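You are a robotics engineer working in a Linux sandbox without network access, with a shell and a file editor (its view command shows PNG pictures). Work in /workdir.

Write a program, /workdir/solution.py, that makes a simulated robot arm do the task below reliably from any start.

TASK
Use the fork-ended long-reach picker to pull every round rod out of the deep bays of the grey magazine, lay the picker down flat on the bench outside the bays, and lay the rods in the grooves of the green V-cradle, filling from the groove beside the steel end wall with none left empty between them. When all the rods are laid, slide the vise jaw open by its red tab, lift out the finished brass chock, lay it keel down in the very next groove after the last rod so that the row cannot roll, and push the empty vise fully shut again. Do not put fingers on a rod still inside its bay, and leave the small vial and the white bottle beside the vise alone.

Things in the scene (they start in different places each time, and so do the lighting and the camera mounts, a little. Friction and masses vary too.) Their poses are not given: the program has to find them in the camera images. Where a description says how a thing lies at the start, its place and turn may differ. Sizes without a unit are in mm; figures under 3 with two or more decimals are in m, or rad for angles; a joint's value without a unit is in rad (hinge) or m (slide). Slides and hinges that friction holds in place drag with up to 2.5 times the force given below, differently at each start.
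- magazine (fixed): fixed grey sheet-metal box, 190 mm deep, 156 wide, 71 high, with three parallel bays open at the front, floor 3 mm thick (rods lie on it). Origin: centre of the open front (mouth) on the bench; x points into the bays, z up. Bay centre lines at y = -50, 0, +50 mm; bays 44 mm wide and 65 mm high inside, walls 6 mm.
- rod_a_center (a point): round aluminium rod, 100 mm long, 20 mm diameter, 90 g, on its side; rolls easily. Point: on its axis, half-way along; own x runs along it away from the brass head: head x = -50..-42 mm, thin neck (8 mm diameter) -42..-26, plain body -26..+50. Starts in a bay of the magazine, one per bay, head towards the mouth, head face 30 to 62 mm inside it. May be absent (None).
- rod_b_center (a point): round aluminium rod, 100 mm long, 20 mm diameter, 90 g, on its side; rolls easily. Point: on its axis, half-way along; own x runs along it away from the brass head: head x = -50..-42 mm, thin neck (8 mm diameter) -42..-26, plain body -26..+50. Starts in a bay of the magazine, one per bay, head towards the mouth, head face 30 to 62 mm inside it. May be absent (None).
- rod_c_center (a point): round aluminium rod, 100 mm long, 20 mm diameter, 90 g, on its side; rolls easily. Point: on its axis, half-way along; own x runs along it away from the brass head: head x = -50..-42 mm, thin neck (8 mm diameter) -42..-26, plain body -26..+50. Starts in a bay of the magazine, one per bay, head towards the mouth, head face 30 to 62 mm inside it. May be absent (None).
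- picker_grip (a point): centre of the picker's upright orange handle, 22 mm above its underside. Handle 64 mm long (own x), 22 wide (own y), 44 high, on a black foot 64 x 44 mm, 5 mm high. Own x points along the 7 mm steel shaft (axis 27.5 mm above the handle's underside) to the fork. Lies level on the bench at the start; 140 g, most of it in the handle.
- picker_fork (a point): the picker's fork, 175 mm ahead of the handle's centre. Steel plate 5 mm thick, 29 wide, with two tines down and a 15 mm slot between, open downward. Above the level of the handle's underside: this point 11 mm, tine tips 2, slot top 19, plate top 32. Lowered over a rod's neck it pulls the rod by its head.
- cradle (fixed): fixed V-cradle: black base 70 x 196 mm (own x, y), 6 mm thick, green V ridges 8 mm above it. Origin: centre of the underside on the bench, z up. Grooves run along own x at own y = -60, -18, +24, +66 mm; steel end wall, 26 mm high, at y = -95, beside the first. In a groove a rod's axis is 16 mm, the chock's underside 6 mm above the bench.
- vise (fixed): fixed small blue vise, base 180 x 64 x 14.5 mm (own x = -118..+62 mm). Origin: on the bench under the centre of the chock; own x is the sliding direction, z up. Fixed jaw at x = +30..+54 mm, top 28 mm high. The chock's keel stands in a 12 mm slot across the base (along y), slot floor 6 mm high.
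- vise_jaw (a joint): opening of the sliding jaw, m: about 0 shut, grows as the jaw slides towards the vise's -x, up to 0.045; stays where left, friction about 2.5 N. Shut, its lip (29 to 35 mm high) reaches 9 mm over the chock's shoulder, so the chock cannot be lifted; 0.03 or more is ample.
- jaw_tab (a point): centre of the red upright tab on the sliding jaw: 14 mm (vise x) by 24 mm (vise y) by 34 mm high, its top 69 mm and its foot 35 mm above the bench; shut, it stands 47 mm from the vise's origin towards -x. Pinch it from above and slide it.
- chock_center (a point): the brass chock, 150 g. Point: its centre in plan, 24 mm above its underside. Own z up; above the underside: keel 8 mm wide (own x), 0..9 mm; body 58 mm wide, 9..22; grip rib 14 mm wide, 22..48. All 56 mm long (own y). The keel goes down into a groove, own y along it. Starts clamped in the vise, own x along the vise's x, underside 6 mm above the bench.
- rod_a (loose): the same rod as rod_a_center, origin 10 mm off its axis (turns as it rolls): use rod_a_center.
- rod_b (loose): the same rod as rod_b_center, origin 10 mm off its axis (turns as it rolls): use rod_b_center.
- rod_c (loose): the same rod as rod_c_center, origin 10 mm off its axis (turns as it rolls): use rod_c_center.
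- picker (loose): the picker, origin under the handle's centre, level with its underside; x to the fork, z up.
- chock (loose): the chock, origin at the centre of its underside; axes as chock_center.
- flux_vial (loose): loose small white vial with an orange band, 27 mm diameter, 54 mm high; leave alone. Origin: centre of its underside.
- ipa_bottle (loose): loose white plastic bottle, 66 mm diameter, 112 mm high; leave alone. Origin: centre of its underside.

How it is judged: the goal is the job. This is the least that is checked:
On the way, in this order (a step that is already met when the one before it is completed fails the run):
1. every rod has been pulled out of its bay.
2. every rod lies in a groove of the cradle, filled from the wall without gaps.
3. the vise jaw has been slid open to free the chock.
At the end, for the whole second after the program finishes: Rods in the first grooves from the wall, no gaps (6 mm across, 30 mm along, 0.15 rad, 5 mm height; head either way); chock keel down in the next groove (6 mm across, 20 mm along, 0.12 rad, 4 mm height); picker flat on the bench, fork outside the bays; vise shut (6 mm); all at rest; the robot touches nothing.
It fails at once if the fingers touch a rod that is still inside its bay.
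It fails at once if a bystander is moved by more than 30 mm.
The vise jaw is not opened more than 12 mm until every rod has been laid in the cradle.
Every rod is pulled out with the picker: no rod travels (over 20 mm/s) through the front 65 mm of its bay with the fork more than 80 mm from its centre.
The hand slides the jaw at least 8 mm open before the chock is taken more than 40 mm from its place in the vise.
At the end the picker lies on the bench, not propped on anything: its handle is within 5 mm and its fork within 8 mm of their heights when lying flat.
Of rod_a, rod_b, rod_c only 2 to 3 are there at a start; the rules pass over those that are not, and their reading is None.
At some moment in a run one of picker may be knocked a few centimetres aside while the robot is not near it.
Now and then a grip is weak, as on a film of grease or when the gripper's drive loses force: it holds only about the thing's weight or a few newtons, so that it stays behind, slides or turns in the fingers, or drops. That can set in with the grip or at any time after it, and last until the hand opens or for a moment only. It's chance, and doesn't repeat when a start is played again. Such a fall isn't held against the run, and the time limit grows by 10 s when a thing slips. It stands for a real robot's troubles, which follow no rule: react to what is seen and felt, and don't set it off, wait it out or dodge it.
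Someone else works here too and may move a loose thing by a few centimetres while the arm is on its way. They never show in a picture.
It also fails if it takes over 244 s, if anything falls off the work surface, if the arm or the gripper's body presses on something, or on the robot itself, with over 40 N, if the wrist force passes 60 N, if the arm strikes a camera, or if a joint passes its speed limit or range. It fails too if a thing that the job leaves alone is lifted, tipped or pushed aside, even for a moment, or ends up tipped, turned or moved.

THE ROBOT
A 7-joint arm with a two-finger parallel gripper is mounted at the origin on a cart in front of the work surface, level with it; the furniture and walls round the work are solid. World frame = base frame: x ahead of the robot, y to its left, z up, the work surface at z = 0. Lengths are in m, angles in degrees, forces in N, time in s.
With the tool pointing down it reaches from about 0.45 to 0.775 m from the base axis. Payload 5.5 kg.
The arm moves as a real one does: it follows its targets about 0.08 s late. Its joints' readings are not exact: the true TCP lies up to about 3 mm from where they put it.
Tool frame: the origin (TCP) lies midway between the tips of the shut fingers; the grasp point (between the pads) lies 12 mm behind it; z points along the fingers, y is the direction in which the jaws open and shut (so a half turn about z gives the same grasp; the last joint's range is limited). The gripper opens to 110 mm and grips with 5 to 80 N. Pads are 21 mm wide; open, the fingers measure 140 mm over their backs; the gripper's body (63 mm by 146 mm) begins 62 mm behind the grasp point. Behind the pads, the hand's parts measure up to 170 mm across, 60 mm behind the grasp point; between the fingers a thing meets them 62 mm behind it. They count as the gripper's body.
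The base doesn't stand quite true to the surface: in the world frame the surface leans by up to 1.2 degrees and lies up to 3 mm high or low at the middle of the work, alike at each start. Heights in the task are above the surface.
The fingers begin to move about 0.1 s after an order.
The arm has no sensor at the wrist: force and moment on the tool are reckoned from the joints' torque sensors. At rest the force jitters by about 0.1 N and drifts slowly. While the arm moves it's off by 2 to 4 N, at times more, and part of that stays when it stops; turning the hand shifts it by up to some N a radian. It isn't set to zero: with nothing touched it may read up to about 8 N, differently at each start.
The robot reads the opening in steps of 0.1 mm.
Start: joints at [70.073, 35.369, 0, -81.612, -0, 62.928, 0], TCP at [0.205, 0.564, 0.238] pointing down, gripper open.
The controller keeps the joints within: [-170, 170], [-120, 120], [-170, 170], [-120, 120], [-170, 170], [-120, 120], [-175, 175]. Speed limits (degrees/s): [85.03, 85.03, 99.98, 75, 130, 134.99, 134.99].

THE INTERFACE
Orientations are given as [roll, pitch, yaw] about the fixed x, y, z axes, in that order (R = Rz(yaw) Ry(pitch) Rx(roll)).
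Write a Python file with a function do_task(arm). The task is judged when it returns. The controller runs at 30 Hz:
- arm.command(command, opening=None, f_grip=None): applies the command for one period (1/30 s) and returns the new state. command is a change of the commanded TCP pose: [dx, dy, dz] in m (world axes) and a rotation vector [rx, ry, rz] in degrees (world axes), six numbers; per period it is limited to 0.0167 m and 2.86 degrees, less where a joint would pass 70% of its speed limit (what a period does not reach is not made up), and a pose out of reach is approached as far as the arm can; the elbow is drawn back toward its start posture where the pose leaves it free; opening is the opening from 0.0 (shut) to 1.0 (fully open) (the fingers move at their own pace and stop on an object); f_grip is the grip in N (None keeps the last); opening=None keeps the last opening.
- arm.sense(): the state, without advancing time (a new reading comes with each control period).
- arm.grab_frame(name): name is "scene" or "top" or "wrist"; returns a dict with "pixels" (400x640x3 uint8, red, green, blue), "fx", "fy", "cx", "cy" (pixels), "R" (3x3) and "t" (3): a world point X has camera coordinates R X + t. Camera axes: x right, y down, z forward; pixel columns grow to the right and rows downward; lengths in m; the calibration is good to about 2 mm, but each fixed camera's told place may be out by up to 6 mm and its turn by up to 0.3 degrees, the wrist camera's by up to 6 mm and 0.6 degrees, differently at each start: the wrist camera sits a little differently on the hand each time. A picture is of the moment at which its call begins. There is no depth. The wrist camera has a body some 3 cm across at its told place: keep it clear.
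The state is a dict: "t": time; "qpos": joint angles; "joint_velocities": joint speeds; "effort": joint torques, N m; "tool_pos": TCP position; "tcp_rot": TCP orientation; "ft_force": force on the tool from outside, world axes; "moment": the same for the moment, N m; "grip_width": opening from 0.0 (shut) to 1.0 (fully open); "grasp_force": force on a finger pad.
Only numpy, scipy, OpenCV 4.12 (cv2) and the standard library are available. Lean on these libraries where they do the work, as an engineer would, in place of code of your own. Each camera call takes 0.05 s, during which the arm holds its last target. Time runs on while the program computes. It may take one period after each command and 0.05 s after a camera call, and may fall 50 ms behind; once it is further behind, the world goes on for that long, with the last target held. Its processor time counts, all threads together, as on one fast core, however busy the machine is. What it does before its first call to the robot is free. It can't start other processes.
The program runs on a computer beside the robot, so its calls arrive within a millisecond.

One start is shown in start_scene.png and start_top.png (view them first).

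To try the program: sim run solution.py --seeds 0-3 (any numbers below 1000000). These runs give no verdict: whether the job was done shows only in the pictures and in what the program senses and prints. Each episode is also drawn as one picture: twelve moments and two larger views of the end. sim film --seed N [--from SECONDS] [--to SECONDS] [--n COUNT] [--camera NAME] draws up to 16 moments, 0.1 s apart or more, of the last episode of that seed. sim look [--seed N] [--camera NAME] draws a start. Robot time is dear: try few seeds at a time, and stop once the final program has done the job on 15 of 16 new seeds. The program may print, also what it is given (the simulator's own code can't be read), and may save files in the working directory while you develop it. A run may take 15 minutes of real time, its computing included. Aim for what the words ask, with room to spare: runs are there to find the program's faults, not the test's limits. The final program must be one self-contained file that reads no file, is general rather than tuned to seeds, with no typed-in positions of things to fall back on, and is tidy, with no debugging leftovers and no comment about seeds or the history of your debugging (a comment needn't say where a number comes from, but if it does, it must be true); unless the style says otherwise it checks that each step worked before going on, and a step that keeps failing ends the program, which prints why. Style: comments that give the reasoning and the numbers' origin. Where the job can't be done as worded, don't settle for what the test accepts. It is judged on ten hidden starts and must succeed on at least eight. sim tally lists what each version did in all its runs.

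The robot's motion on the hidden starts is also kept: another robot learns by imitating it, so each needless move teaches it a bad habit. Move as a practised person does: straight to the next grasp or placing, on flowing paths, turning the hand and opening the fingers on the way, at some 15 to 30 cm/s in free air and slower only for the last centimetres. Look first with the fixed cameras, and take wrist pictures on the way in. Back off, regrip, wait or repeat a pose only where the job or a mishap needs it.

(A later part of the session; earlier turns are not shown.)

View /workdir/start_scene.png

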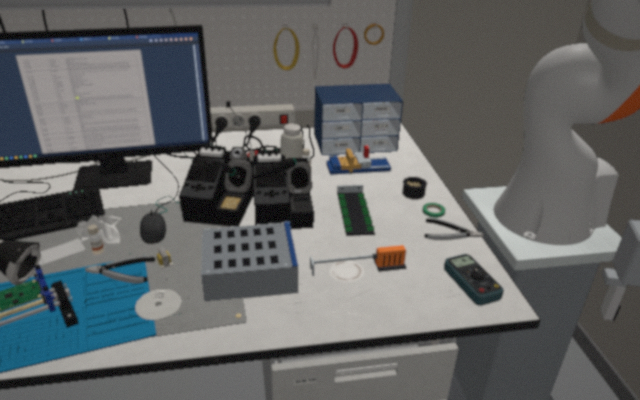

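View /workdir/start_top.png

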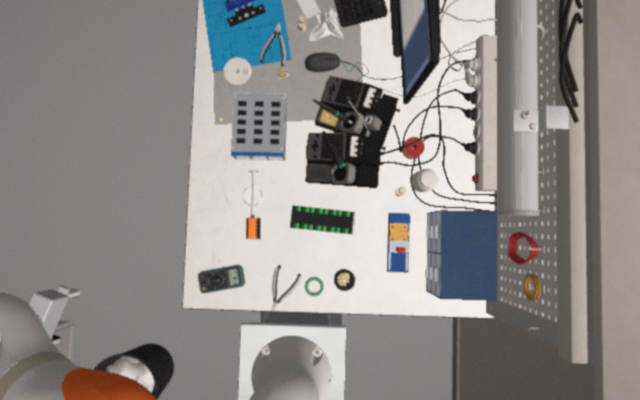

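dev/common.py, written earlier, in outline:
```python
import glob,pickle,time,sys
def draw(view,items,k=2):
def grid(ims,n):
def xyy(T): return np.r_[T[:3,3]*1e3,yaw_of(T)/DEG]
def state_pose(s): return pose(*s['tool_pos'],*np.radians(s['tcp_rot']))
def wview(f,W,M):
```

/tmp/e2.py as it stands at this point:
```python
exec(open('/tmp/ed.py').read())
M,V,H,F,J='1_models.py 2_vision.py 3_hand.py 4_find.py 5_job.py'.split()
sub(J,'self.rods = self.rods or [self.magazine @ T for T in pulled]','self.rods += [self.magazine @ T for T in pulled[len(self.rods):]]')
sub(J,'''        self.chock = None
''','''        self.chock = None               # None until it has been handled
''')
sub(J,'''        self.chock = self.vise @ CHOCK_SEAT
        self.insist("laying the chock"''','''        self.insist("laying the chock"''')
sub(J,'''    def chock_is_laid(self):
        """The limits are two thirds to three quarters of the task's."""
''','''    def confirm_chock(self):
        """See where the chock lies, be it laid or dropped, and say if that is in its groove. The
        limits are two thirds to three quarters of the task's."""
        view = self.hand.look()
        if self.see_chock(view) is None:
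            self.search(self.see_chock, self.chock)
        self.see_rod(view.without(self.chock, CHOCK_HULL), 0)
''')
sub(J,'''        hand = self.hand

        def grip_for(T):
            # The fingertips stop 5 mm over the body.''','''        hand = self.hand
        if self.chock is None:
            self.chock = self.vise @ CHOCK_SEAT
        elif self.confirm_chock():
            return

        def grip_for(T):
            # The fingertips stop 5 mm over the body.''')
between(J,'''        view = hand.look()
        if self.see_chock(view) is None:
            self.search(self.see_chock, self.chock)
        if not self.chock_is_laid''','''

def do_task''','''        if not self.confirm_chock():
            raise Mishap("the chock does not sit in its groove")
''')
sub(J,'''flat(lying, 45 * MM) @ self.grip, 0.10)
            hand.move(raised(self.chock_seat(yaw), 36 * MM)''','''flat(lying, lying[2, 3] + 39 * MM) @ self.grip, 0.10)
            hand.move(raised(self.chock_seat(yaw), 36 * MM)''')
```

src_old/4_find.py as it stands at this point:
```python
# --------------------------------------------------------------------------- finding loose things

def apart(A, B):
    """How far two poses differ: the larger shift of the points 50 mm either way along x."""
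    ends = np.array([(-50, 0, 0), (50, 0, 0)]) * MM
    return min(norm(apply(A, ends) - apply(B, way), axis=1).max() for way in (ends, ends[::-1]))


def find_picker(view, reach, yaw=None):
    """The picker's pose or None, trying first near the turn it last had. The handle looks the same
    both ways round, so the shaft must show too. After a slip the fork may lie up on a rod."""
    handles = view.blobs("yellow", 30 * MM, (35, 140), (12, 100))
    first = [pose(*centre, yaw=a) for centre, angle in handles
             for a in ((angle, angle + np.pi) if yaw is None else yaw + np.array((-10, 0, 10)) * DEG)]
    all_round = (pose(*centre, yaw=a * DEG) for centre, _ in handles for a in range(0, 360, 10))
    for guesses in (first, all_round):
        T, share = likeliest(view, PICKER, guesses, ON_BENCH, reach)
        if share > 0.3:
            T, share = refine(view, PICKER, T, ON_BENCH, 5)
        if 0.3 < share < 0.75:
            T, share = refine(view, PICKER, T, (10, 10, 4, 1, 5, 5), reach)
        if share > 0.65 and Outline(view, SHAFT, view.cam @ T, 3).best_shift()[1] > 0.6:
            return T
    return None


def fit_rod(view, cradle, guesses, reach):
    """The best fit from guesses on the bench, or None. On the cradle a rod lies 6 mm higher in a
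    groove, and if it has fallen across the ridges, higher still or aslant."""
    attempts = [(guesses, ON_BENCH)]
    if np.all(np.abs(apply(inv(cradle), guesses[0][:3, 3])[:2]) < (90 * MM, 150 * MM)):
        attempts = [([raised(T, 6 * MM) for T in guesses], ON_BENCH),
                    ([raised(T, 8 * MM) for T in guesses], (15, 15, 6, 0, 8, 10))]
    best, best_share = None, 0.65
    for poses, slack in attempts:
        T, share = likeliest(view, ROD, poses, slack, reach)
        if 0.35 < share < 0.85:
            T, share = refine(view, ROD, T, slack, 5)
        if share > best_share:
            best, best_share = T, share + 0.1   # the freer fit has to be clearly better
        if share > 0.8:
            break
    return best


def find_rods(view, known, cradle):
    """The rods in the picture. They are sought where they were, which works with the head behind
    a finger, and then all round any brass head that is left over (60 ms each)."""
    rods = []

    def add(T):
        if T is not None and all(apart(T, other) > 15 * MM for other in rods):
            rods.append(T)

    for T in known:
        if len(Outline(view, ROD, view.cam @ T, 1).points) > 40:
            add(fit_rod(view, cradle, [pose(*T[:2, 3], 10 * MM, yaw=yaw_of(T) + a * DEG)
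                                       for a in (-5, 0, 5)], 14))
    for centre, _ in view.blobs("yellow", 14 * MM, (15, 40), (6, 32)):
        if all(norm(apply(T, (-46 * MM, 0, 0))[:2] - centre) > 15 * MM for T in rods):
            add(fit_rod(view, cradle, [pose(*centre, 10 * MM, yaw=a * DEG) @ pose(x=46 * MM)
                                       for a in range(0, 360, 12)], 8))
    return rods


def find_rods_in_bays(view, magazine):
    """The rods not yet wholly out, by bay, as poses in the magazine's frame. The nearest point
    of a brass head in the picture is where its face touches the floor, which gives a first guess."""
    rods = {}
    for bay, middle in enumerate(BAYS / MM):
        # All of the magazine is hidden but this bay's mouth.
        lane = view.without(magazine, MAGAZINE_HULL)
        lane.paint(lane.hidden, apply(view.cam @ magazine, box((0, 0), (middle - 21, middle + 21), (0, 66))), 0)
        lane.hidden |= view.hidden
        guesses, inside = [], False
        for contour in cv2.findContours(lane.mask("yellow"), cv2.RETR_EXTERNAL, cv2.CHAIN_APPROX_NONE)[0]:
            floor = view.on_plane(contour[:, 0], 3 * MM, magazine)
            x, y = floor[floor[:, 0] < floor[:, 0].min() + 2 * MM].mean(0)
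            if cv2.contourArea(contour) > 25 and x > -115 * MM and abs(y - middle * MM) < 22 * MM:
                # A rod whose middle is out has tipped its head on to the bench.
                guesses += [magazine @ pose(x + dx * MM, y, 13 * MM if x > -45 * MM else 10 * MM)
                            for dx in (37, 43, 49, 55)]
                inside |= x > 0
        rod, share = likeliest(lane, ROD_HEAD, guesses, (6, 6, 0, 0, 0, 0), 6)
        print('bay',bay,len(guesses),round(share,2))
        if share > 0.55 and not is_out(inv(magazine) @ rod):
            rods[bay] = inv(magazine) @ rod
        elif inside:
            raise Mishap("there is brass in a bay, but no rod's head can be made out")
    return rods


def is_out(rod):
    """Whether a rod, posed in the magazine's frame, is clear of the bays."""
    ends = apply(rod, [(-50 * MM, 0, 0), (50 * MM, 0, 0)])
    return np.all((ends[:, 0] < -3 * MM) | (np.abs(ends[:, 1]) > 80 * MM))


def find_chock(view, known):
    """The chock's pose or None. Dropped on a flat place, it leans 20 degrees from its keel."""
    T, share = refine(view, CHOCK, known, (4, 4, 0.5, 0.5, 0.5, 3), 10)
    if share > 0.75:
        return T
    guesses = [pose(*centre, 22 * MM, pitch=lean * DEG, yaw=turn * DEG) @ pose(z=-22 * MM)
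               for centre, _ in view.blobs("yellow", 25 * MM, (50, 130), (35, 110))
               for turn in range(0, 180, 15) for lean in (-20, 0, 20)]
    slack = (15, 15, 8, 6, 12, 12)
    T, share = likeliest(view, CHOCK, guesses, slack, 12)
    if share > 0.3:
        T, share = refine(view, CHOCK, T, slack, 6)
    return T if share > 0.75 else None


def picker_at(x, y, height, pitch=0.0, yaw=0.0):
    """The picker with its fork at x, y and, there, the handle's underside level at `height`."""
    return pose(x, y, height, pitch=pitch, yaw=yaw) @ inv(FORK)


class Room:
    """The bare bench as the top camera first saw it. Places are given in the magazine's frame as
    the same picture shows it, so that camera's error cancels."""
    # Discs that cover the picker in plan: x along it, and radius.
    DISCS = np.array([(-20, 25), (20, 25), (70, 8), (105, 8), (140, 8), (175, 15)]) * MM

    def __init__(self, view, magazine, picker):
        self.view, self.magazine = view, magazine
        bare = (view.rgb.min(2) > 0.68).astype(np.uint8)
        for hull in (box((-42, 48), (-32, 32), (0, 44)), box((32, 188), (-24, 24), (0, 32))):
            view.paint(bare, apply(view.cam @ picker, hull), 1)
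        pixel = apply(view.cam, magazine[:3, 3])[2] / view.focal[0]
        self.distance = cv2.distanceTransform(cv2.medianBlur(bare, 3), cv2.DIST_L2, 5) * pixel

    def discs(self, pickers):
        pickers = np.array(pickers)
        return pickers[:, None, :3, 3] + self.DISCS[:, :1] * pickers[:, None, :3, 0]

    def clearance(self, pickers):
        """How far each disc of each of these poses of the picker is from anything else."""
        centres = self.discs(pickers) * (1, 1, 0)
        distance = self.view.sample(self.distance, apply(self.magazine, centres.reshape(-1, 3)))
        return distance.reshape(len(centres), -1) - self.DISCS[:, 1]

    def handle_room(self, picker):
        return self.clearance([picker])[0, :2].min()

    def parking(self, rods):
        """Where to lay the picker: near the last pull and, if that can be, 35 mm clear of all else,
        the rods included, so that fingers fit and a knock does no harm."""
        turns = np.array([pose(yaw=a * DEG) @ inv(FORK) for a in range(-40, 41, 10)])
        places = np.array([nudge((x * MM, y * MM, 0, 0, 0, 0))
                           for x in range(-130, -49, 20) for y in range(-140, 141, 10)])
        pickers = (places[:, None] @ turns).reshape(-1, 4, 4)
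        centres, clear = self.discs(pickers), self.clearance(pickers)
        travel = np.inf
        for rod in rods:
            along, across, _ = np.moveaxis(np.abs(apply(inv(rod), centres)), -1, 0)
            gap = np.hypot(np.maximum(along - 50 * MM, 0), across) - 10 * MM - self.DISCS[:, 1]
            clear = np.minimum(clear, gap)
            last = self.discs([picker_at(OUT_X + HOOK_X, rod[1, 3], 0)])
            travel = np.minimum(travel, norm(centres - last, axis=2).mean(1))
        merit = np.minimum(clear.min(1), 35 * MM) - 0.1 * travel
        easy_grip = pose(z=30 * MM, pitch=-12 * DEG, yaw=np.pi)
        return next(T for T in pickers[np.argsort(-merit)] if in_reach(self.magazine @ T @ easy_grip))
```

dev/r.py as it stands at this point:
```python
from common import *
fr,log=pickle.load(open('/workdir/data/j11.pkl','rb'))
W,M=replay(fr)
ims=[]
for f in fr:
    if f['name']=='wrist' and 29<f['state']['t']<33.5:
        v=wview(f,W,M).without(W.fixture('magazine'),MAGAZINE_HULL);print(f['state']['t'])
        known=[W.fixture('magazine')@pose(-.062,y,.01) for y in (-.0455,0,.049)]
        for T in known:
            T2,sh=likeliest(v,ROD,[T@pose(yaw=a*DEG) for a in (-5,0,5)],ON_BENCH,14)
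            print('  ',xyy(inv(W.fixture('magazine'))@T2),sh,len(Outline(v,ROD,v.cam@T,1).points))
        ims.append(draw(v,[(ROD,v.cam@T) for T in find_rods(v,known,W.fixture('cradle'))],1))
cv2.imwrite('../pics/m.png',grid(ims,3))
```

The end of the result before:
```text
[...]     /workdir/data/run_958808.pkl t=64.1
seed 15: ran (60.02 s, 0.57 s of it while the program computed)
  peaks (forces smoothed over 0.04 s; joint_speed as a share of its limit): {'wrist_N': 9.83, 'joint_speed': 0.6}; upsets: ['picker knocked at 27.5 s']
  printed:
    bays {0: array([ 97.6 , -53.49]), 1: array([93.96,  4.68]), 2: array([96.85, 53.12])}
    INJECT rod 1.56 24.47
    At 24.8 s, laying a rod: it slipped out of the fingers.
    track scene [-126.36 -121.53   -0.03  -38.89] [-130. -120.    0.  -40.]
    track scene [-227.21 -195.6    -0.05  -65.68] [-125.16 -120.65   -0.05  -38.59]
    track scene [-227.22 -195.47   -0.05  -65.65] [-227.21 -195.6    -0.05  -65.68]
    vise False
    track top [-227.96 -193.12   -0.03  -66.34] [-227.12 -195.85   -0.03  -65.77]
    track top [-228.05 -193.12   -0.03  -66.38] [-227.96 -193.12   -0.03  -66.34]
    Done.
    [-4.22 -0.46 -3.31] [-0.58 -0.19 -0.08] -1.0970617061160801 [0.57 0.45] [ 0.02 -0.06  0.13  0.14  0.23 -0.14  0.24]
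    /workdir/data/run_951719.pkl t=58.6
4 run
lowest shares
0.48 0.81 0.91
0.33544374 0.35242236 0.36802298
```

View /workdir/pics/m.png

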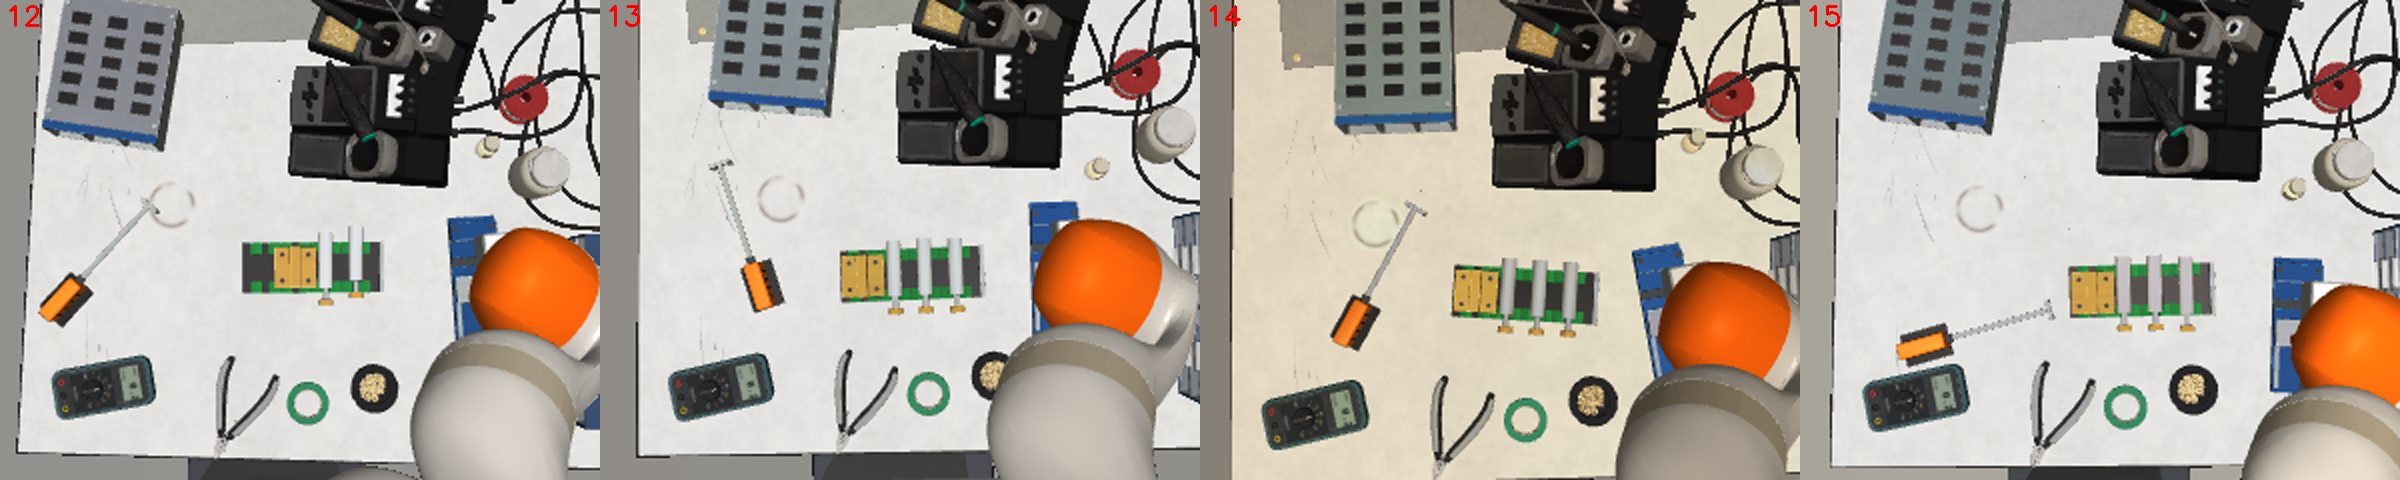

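```bash
cd /workdir; cat > /tmp/e5.py <<'E'
exec(open('/tmp/ed.py').read())
M,V,H,F,J='1_models.py 2_vision.py 3_hand.py 4_find.py 5_job.py'.split()
sub(F,'''        self.distance = cv2.distanceTransform(cv2.medianBlur(bare, 3), cv2.DIST_L2, 5) * pixel
''','''        bare = cv2.medianBlur(bare, 3)
        # The hull of the largest bare patch follows the bench's edges.
        patch = max(cv2.findContours(bare, cv2.RETR_EXTERNAL, cv2.CHAIN_APPROX_SIMPLE)[0], key=cv2.contourArea)
        bench = cv2.fillConvexPoly(np.zeros_like(bare), cv2.convexHull(patch), 1)
        self.distance, self.to_edge = (cv2.distanceTransform(m, cv2.DIST_L2, 5) * pixel for m in (bare, bench))
''')
sub(F,'''        merit = np.minimum(clear.min(1), 35 * MM) - 0.1 * travel
''','''        inland = self.view.sample(self.to_edge, apply(self.magazine, pickers[:, :3, 3]))
        merit = np.minimum(clear.min(1), 35 * MM) + EW * np.minimum(inland, 100 * MM) - 0.1 * travel
        self.dbg=(pickers,clear.min(1),inland)
''')
sub(F,'''the rods included, so that fingers fit and a knock does no harm."""''','''the rods included, so that fingers fit and a knock does no harm. For the same reason the
        heavy handle is kept 100 mm from the bench's edge."""''')
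E
python3 /tmp/e5.py; cd dev; cat > pk.py <<'E'
from common import *
import common
ims=[]
for fn in sorted(glob.glob('../data/cap_*.pkl')):
    d=pickle.load(open(fn,'rb'));fr=d[0] if isinstance(d,tuple) else d
    if isinstance(fr,dict): top,scene=View(fr['top']),View(fr['scene'])
    else: top=View([f for f in fr if f['name']=='top'][0]);scene=View([f for f in fr if f['name']=='scene'][0])
    fx=spot_fixtures(top,scene);p=find_picker(top,5);R=Room(top,fx['magazine'],p)
    out=[];it=[]
    for ew in (0,.4):
        common.EW=ew
        T=R.parking([pose(OUT_X,y,.01) for y in BAYS]);P,c,i=R.dbg;k=np.argmin(np.abs(P-T).sum((1,2)))
        out.append('%s clear %.0f edge %.0f'%(xyy(T@FORK).round(),c[k]*1e3,i[k]*1e3))
    print(fn[-12:],*out,sep=' | ')
    ims.append(draw(top,[(PICKER,top.cam@fx['magazine']@T)],2)[260:640,340:720])
cv2.imwrite('../pics/m.png',grid(ims,6))
E
python3 pk.py
```

View /workdir/pics/m.png

```text
95464056.pkl | [ -90. -130.    0.  -30.] clear 36 edge 209 | [ -90. -130.    0.  -30.] clear 36 edge 209
96252121.pkl | [-110. -120.    0.  -40.] clear 35 edge 92 | [ -90. -140.    0.  -40.] clear 37 edge 115
96306975.pkl | [-110.  110.    0.   20.] clear 35 edge 118 | [-110.  110.    0.   20.] clear 35 edge 118
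96991625.pkl | [-110.  120.    0.   30.] clear 40 edge 138 | [-110.  120.    0.   30.] clear 40 edge 138
06430852.pkl | [-130.  110.    0.   30.] clear 38 edge 208 | [-130.  110.    0.   30.] clear 38 edge 208
08774462.pkl | [-130. -110.    0.  -40.] clear 38 edge 383 | [-130. -110.    0.  -40.] clear 38 edge 383
09855395.pkl | [-110.  110.    0.   20.] clear 35 edge 181 | [-110.  110.    0.   20.] clear 35 edge 181
10757016.pkl | [-70. 110.   0.  10.] clear 35 edge 89 | [-70. 120.   0.  20.] clear 34 edge 108
13644496.pkl | [-110.  120.    0.   40.] clear 36 edge 154 | [-110. -120.    0.  -40.] clear 36 edge 169
17664360.pkl | [ -50. -110.    0.    0.] clear 34 edge 189 | [ -50. -110.    0.    0.] clear 34 edge 189
19515100.pkl | [-110.  120.    0.   40.] clear 35 edge 194 | [-110.  120.    0.   40.] clear 35 edge 194
21299015.pkl | [-110. -120.    0.  -30.] clear 35 edge 213 | [-110. -120.    0.  -30.] clear 35 edge 213
24170992.pkl | [ -70. -110.    0.  -10.] clear 35 edge 200 | [ -70. -110.    0.  -10.] clear 35 edge 200
25929860.pkl | [-110. -120.    0.  -40.] clear 36 edge 117 | [-110. -120.    0.  -40.] clear 36 edge 117
28114092.pkl | [-50. 130.   0.  20.] clear 37 edge 505 | [-50. 130.   0.  20.] clear 37 edge 505
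29212499.pkl | [-110. -130.    0.  -30.] clear 41 edge 197 | [-110. -130.    0.  -30.] clear 41 edge 197
```

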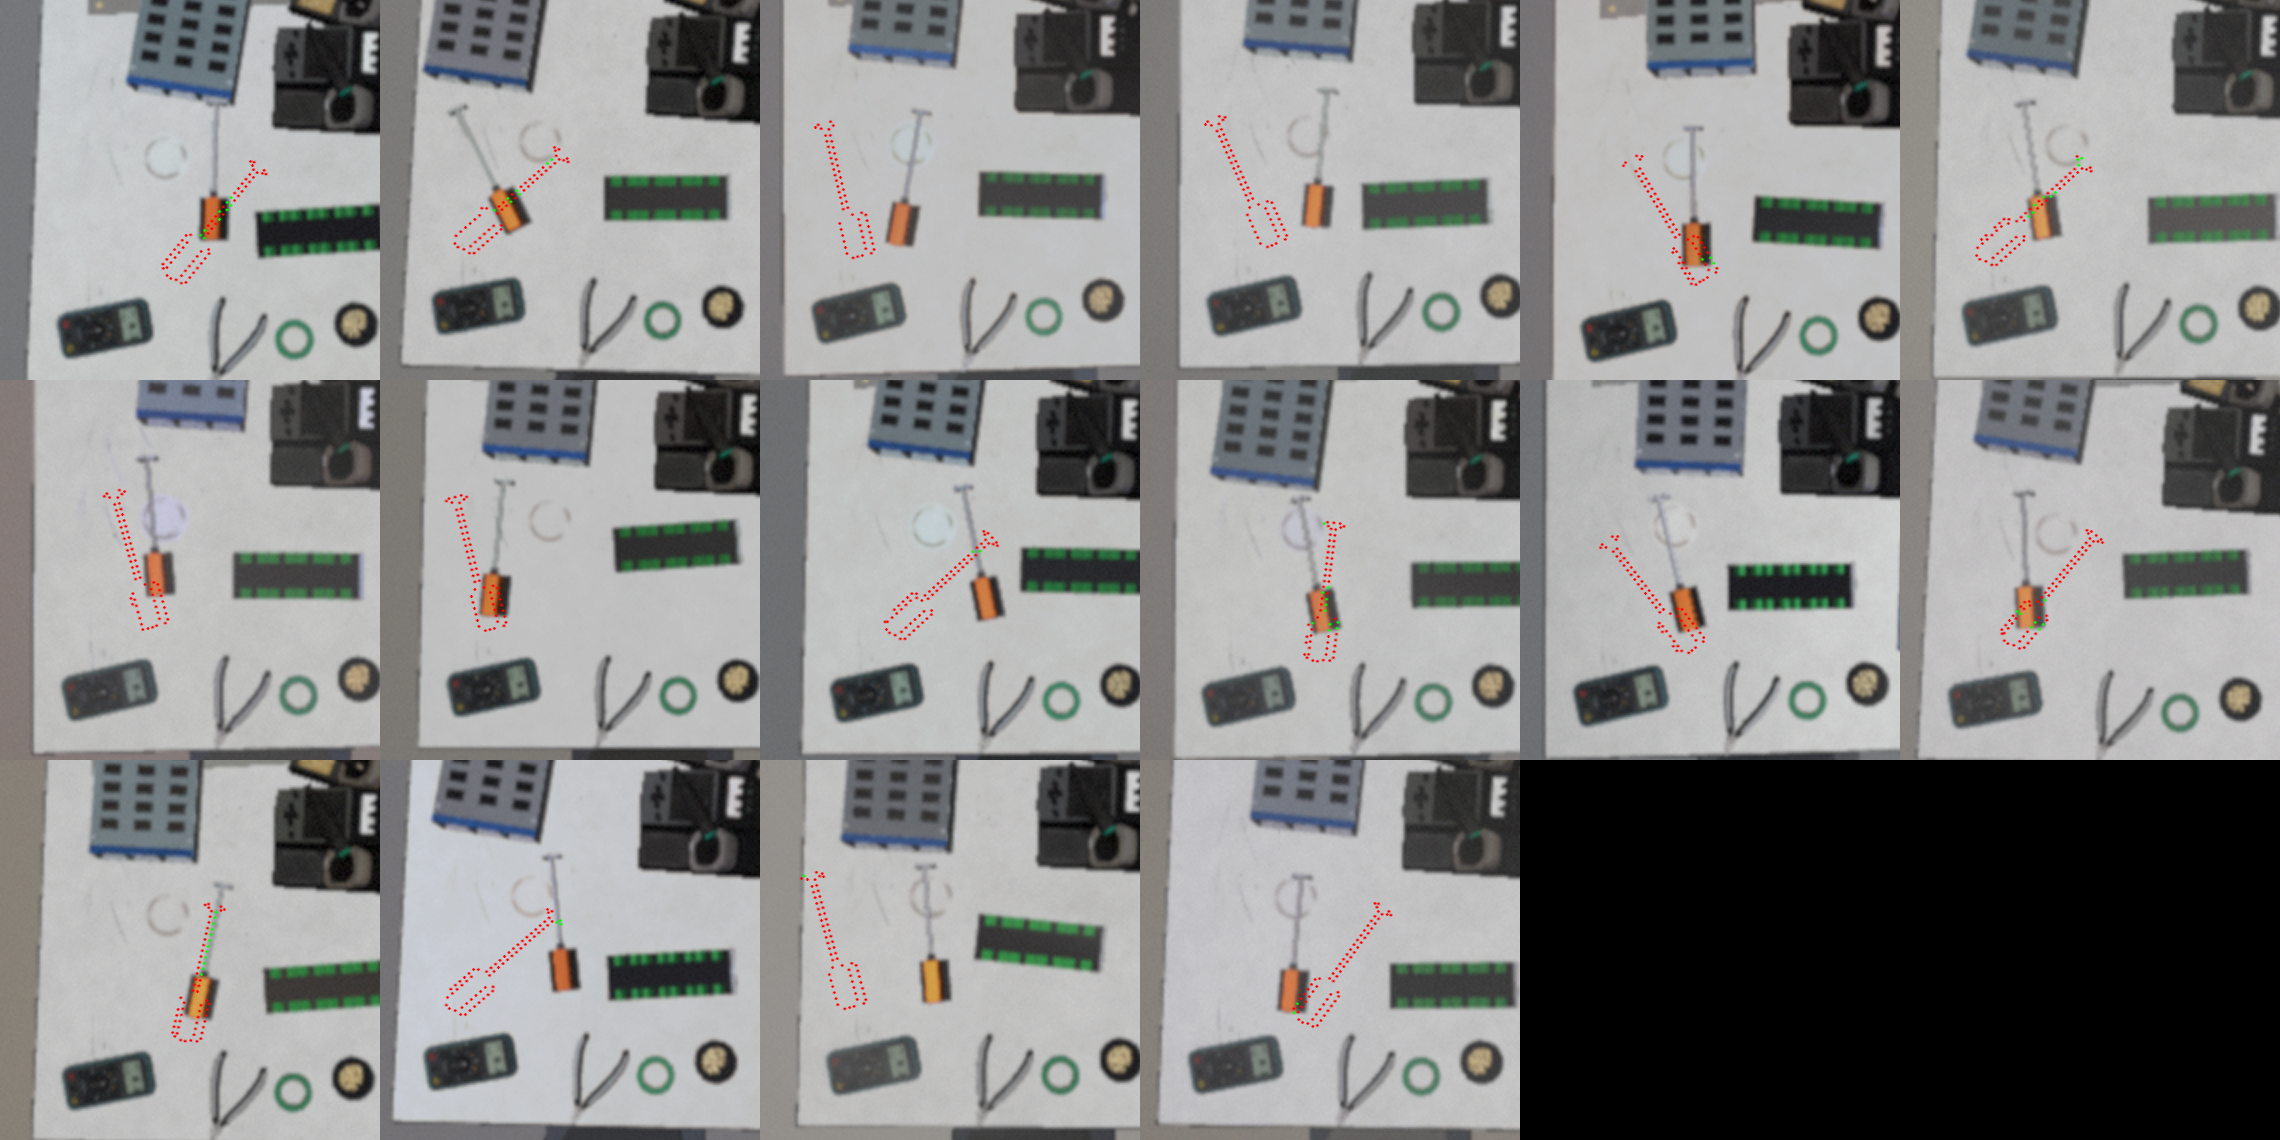

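```bash
cd /workdir/dev; cat > pk2.py <<'E'
from common import *
ims=[]
for fn in sorted(glob.glob('../data/cap_*.pkl'))+['../data/%s.pkl'%n for n in 'keep1 keep2 keep3 keep4 k6 k7 k9 j11'.split()]:
    d=pickle.load(open(fn,'rb'));fr=d[0] if isinstance(d,tuple) else d
    top=View(fr['top'] if isinstance(fr,dict) else [f for f in fr if f['name']=='top'][0])
    m=top.rgb.min(2)
    print(fn[-12:],'floor %.2f %.2f'%(np.median(m[140:280,150:175]),m[100:280,150:172].max()),'bench',np.percentile(m[185:255,205:235],(2,50)),np.percentile(m[292:302,205:260],(10,50)))
    g=cv2.morphologyEx((cv2.medianBlur(m,3)>0.84).astype('u1'),cv2.MORPH_OPEN,np.ones((5,5),'u1'))
    patch=max(cv2.findContours(g,0,2)[0],key=cv2.contourArea)
    im=draw(top,[],1);cv2.polylines(im,[cv2.convexHull(patch)],1,(0,0,255));ims.append(im[60:340,150:520])
cv2.imwrite('../pics/m.png',grid(ims,6))
E
python3 pk2.py
```

View /workdir/pics/m.png

```text
95464056.pkl floor 0.62 0.64 bench [1.   1.04] [0.19 0.3 ]
96252121.pkl floor 0.63 0.65 bench [0.29 1.01] [0.54 1.  ]
96306975.pkl floor 0.62 0.65 bench [0.95 1.  ] [0.34 0.99]
96991625.pkl floor 0.63 0.65 bench [0.98 1.02] [0.36 1.  ]
06430852.pkl floor 0.61 0.62 bench [0.97 1.  ] [0.19 0.3 ]
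08774462.pkl floor 0.71 0.73 bench [0.87 1.02] [0.34 0.56]
09855395.pkl floor 0.62 0.65 bench [0.98 1.02] [0.33 0.99]
10757016.pkl floor 0.60 0.63 bench [0.17 1.  ] [0.28 1.  ]
13644496.pkl floor 0.57 0.59 bench [0.99 1.01] [0.23 0.84]
17664360.pkl floor 0.63 0.65 bench [0.98 1.  ] [0.32 0.56]
19515100.pkl floor 0.58 0.61 bench [0.95 0.98] [0.22 0.85]
21299015.pkl floor 0.67 0.70 bench [0.43 1.01] [0.33 0.65]
24170992.pkl floor 0.62 0.65 bench [0.97 1.01] [0.19 0.33]
25929860.pkl floor 0.60 0.63 bench [1.02 1.04] [1.03 1.04]
28114092.pkl floor 0.73 0.76 bench [0.98 1.01] [0.44 0.99]
29212499.pkl floor 0.64 0.67 bench [0.98 1.02] [0.81 1.01]
ta/keep1.pkl floor 0.58 0.60 bench [1.   1.02] [0.23 0.34]
ta/keep2.pkl floor 0.59 0.62 bench [0.97 1.  ] [0.31 0.99]
ta/keep3.pkl floor 0.58 0.60 bench [0.99 1.01] [0.27 1.  ]
ta/keep4.pkl floor 0.61 0.62 bench [0.98 1.01] [0.23 0.98]
/data/k6.pkl floor 0.64 0.67 bench [0.98 1.02] [0.99 1.01]
/data/k7.pkl floor 0.68 0.70 bench [0.95 1.01] [0.24 1.  ]
/data/k9.pkl floor 0.65 0.68 bench [0.98 1.02] [0.28 1.  ]
data/j11.pkl floor 0.62 0.64 bench [1.   1.04] [0.19 0.3 ]
```

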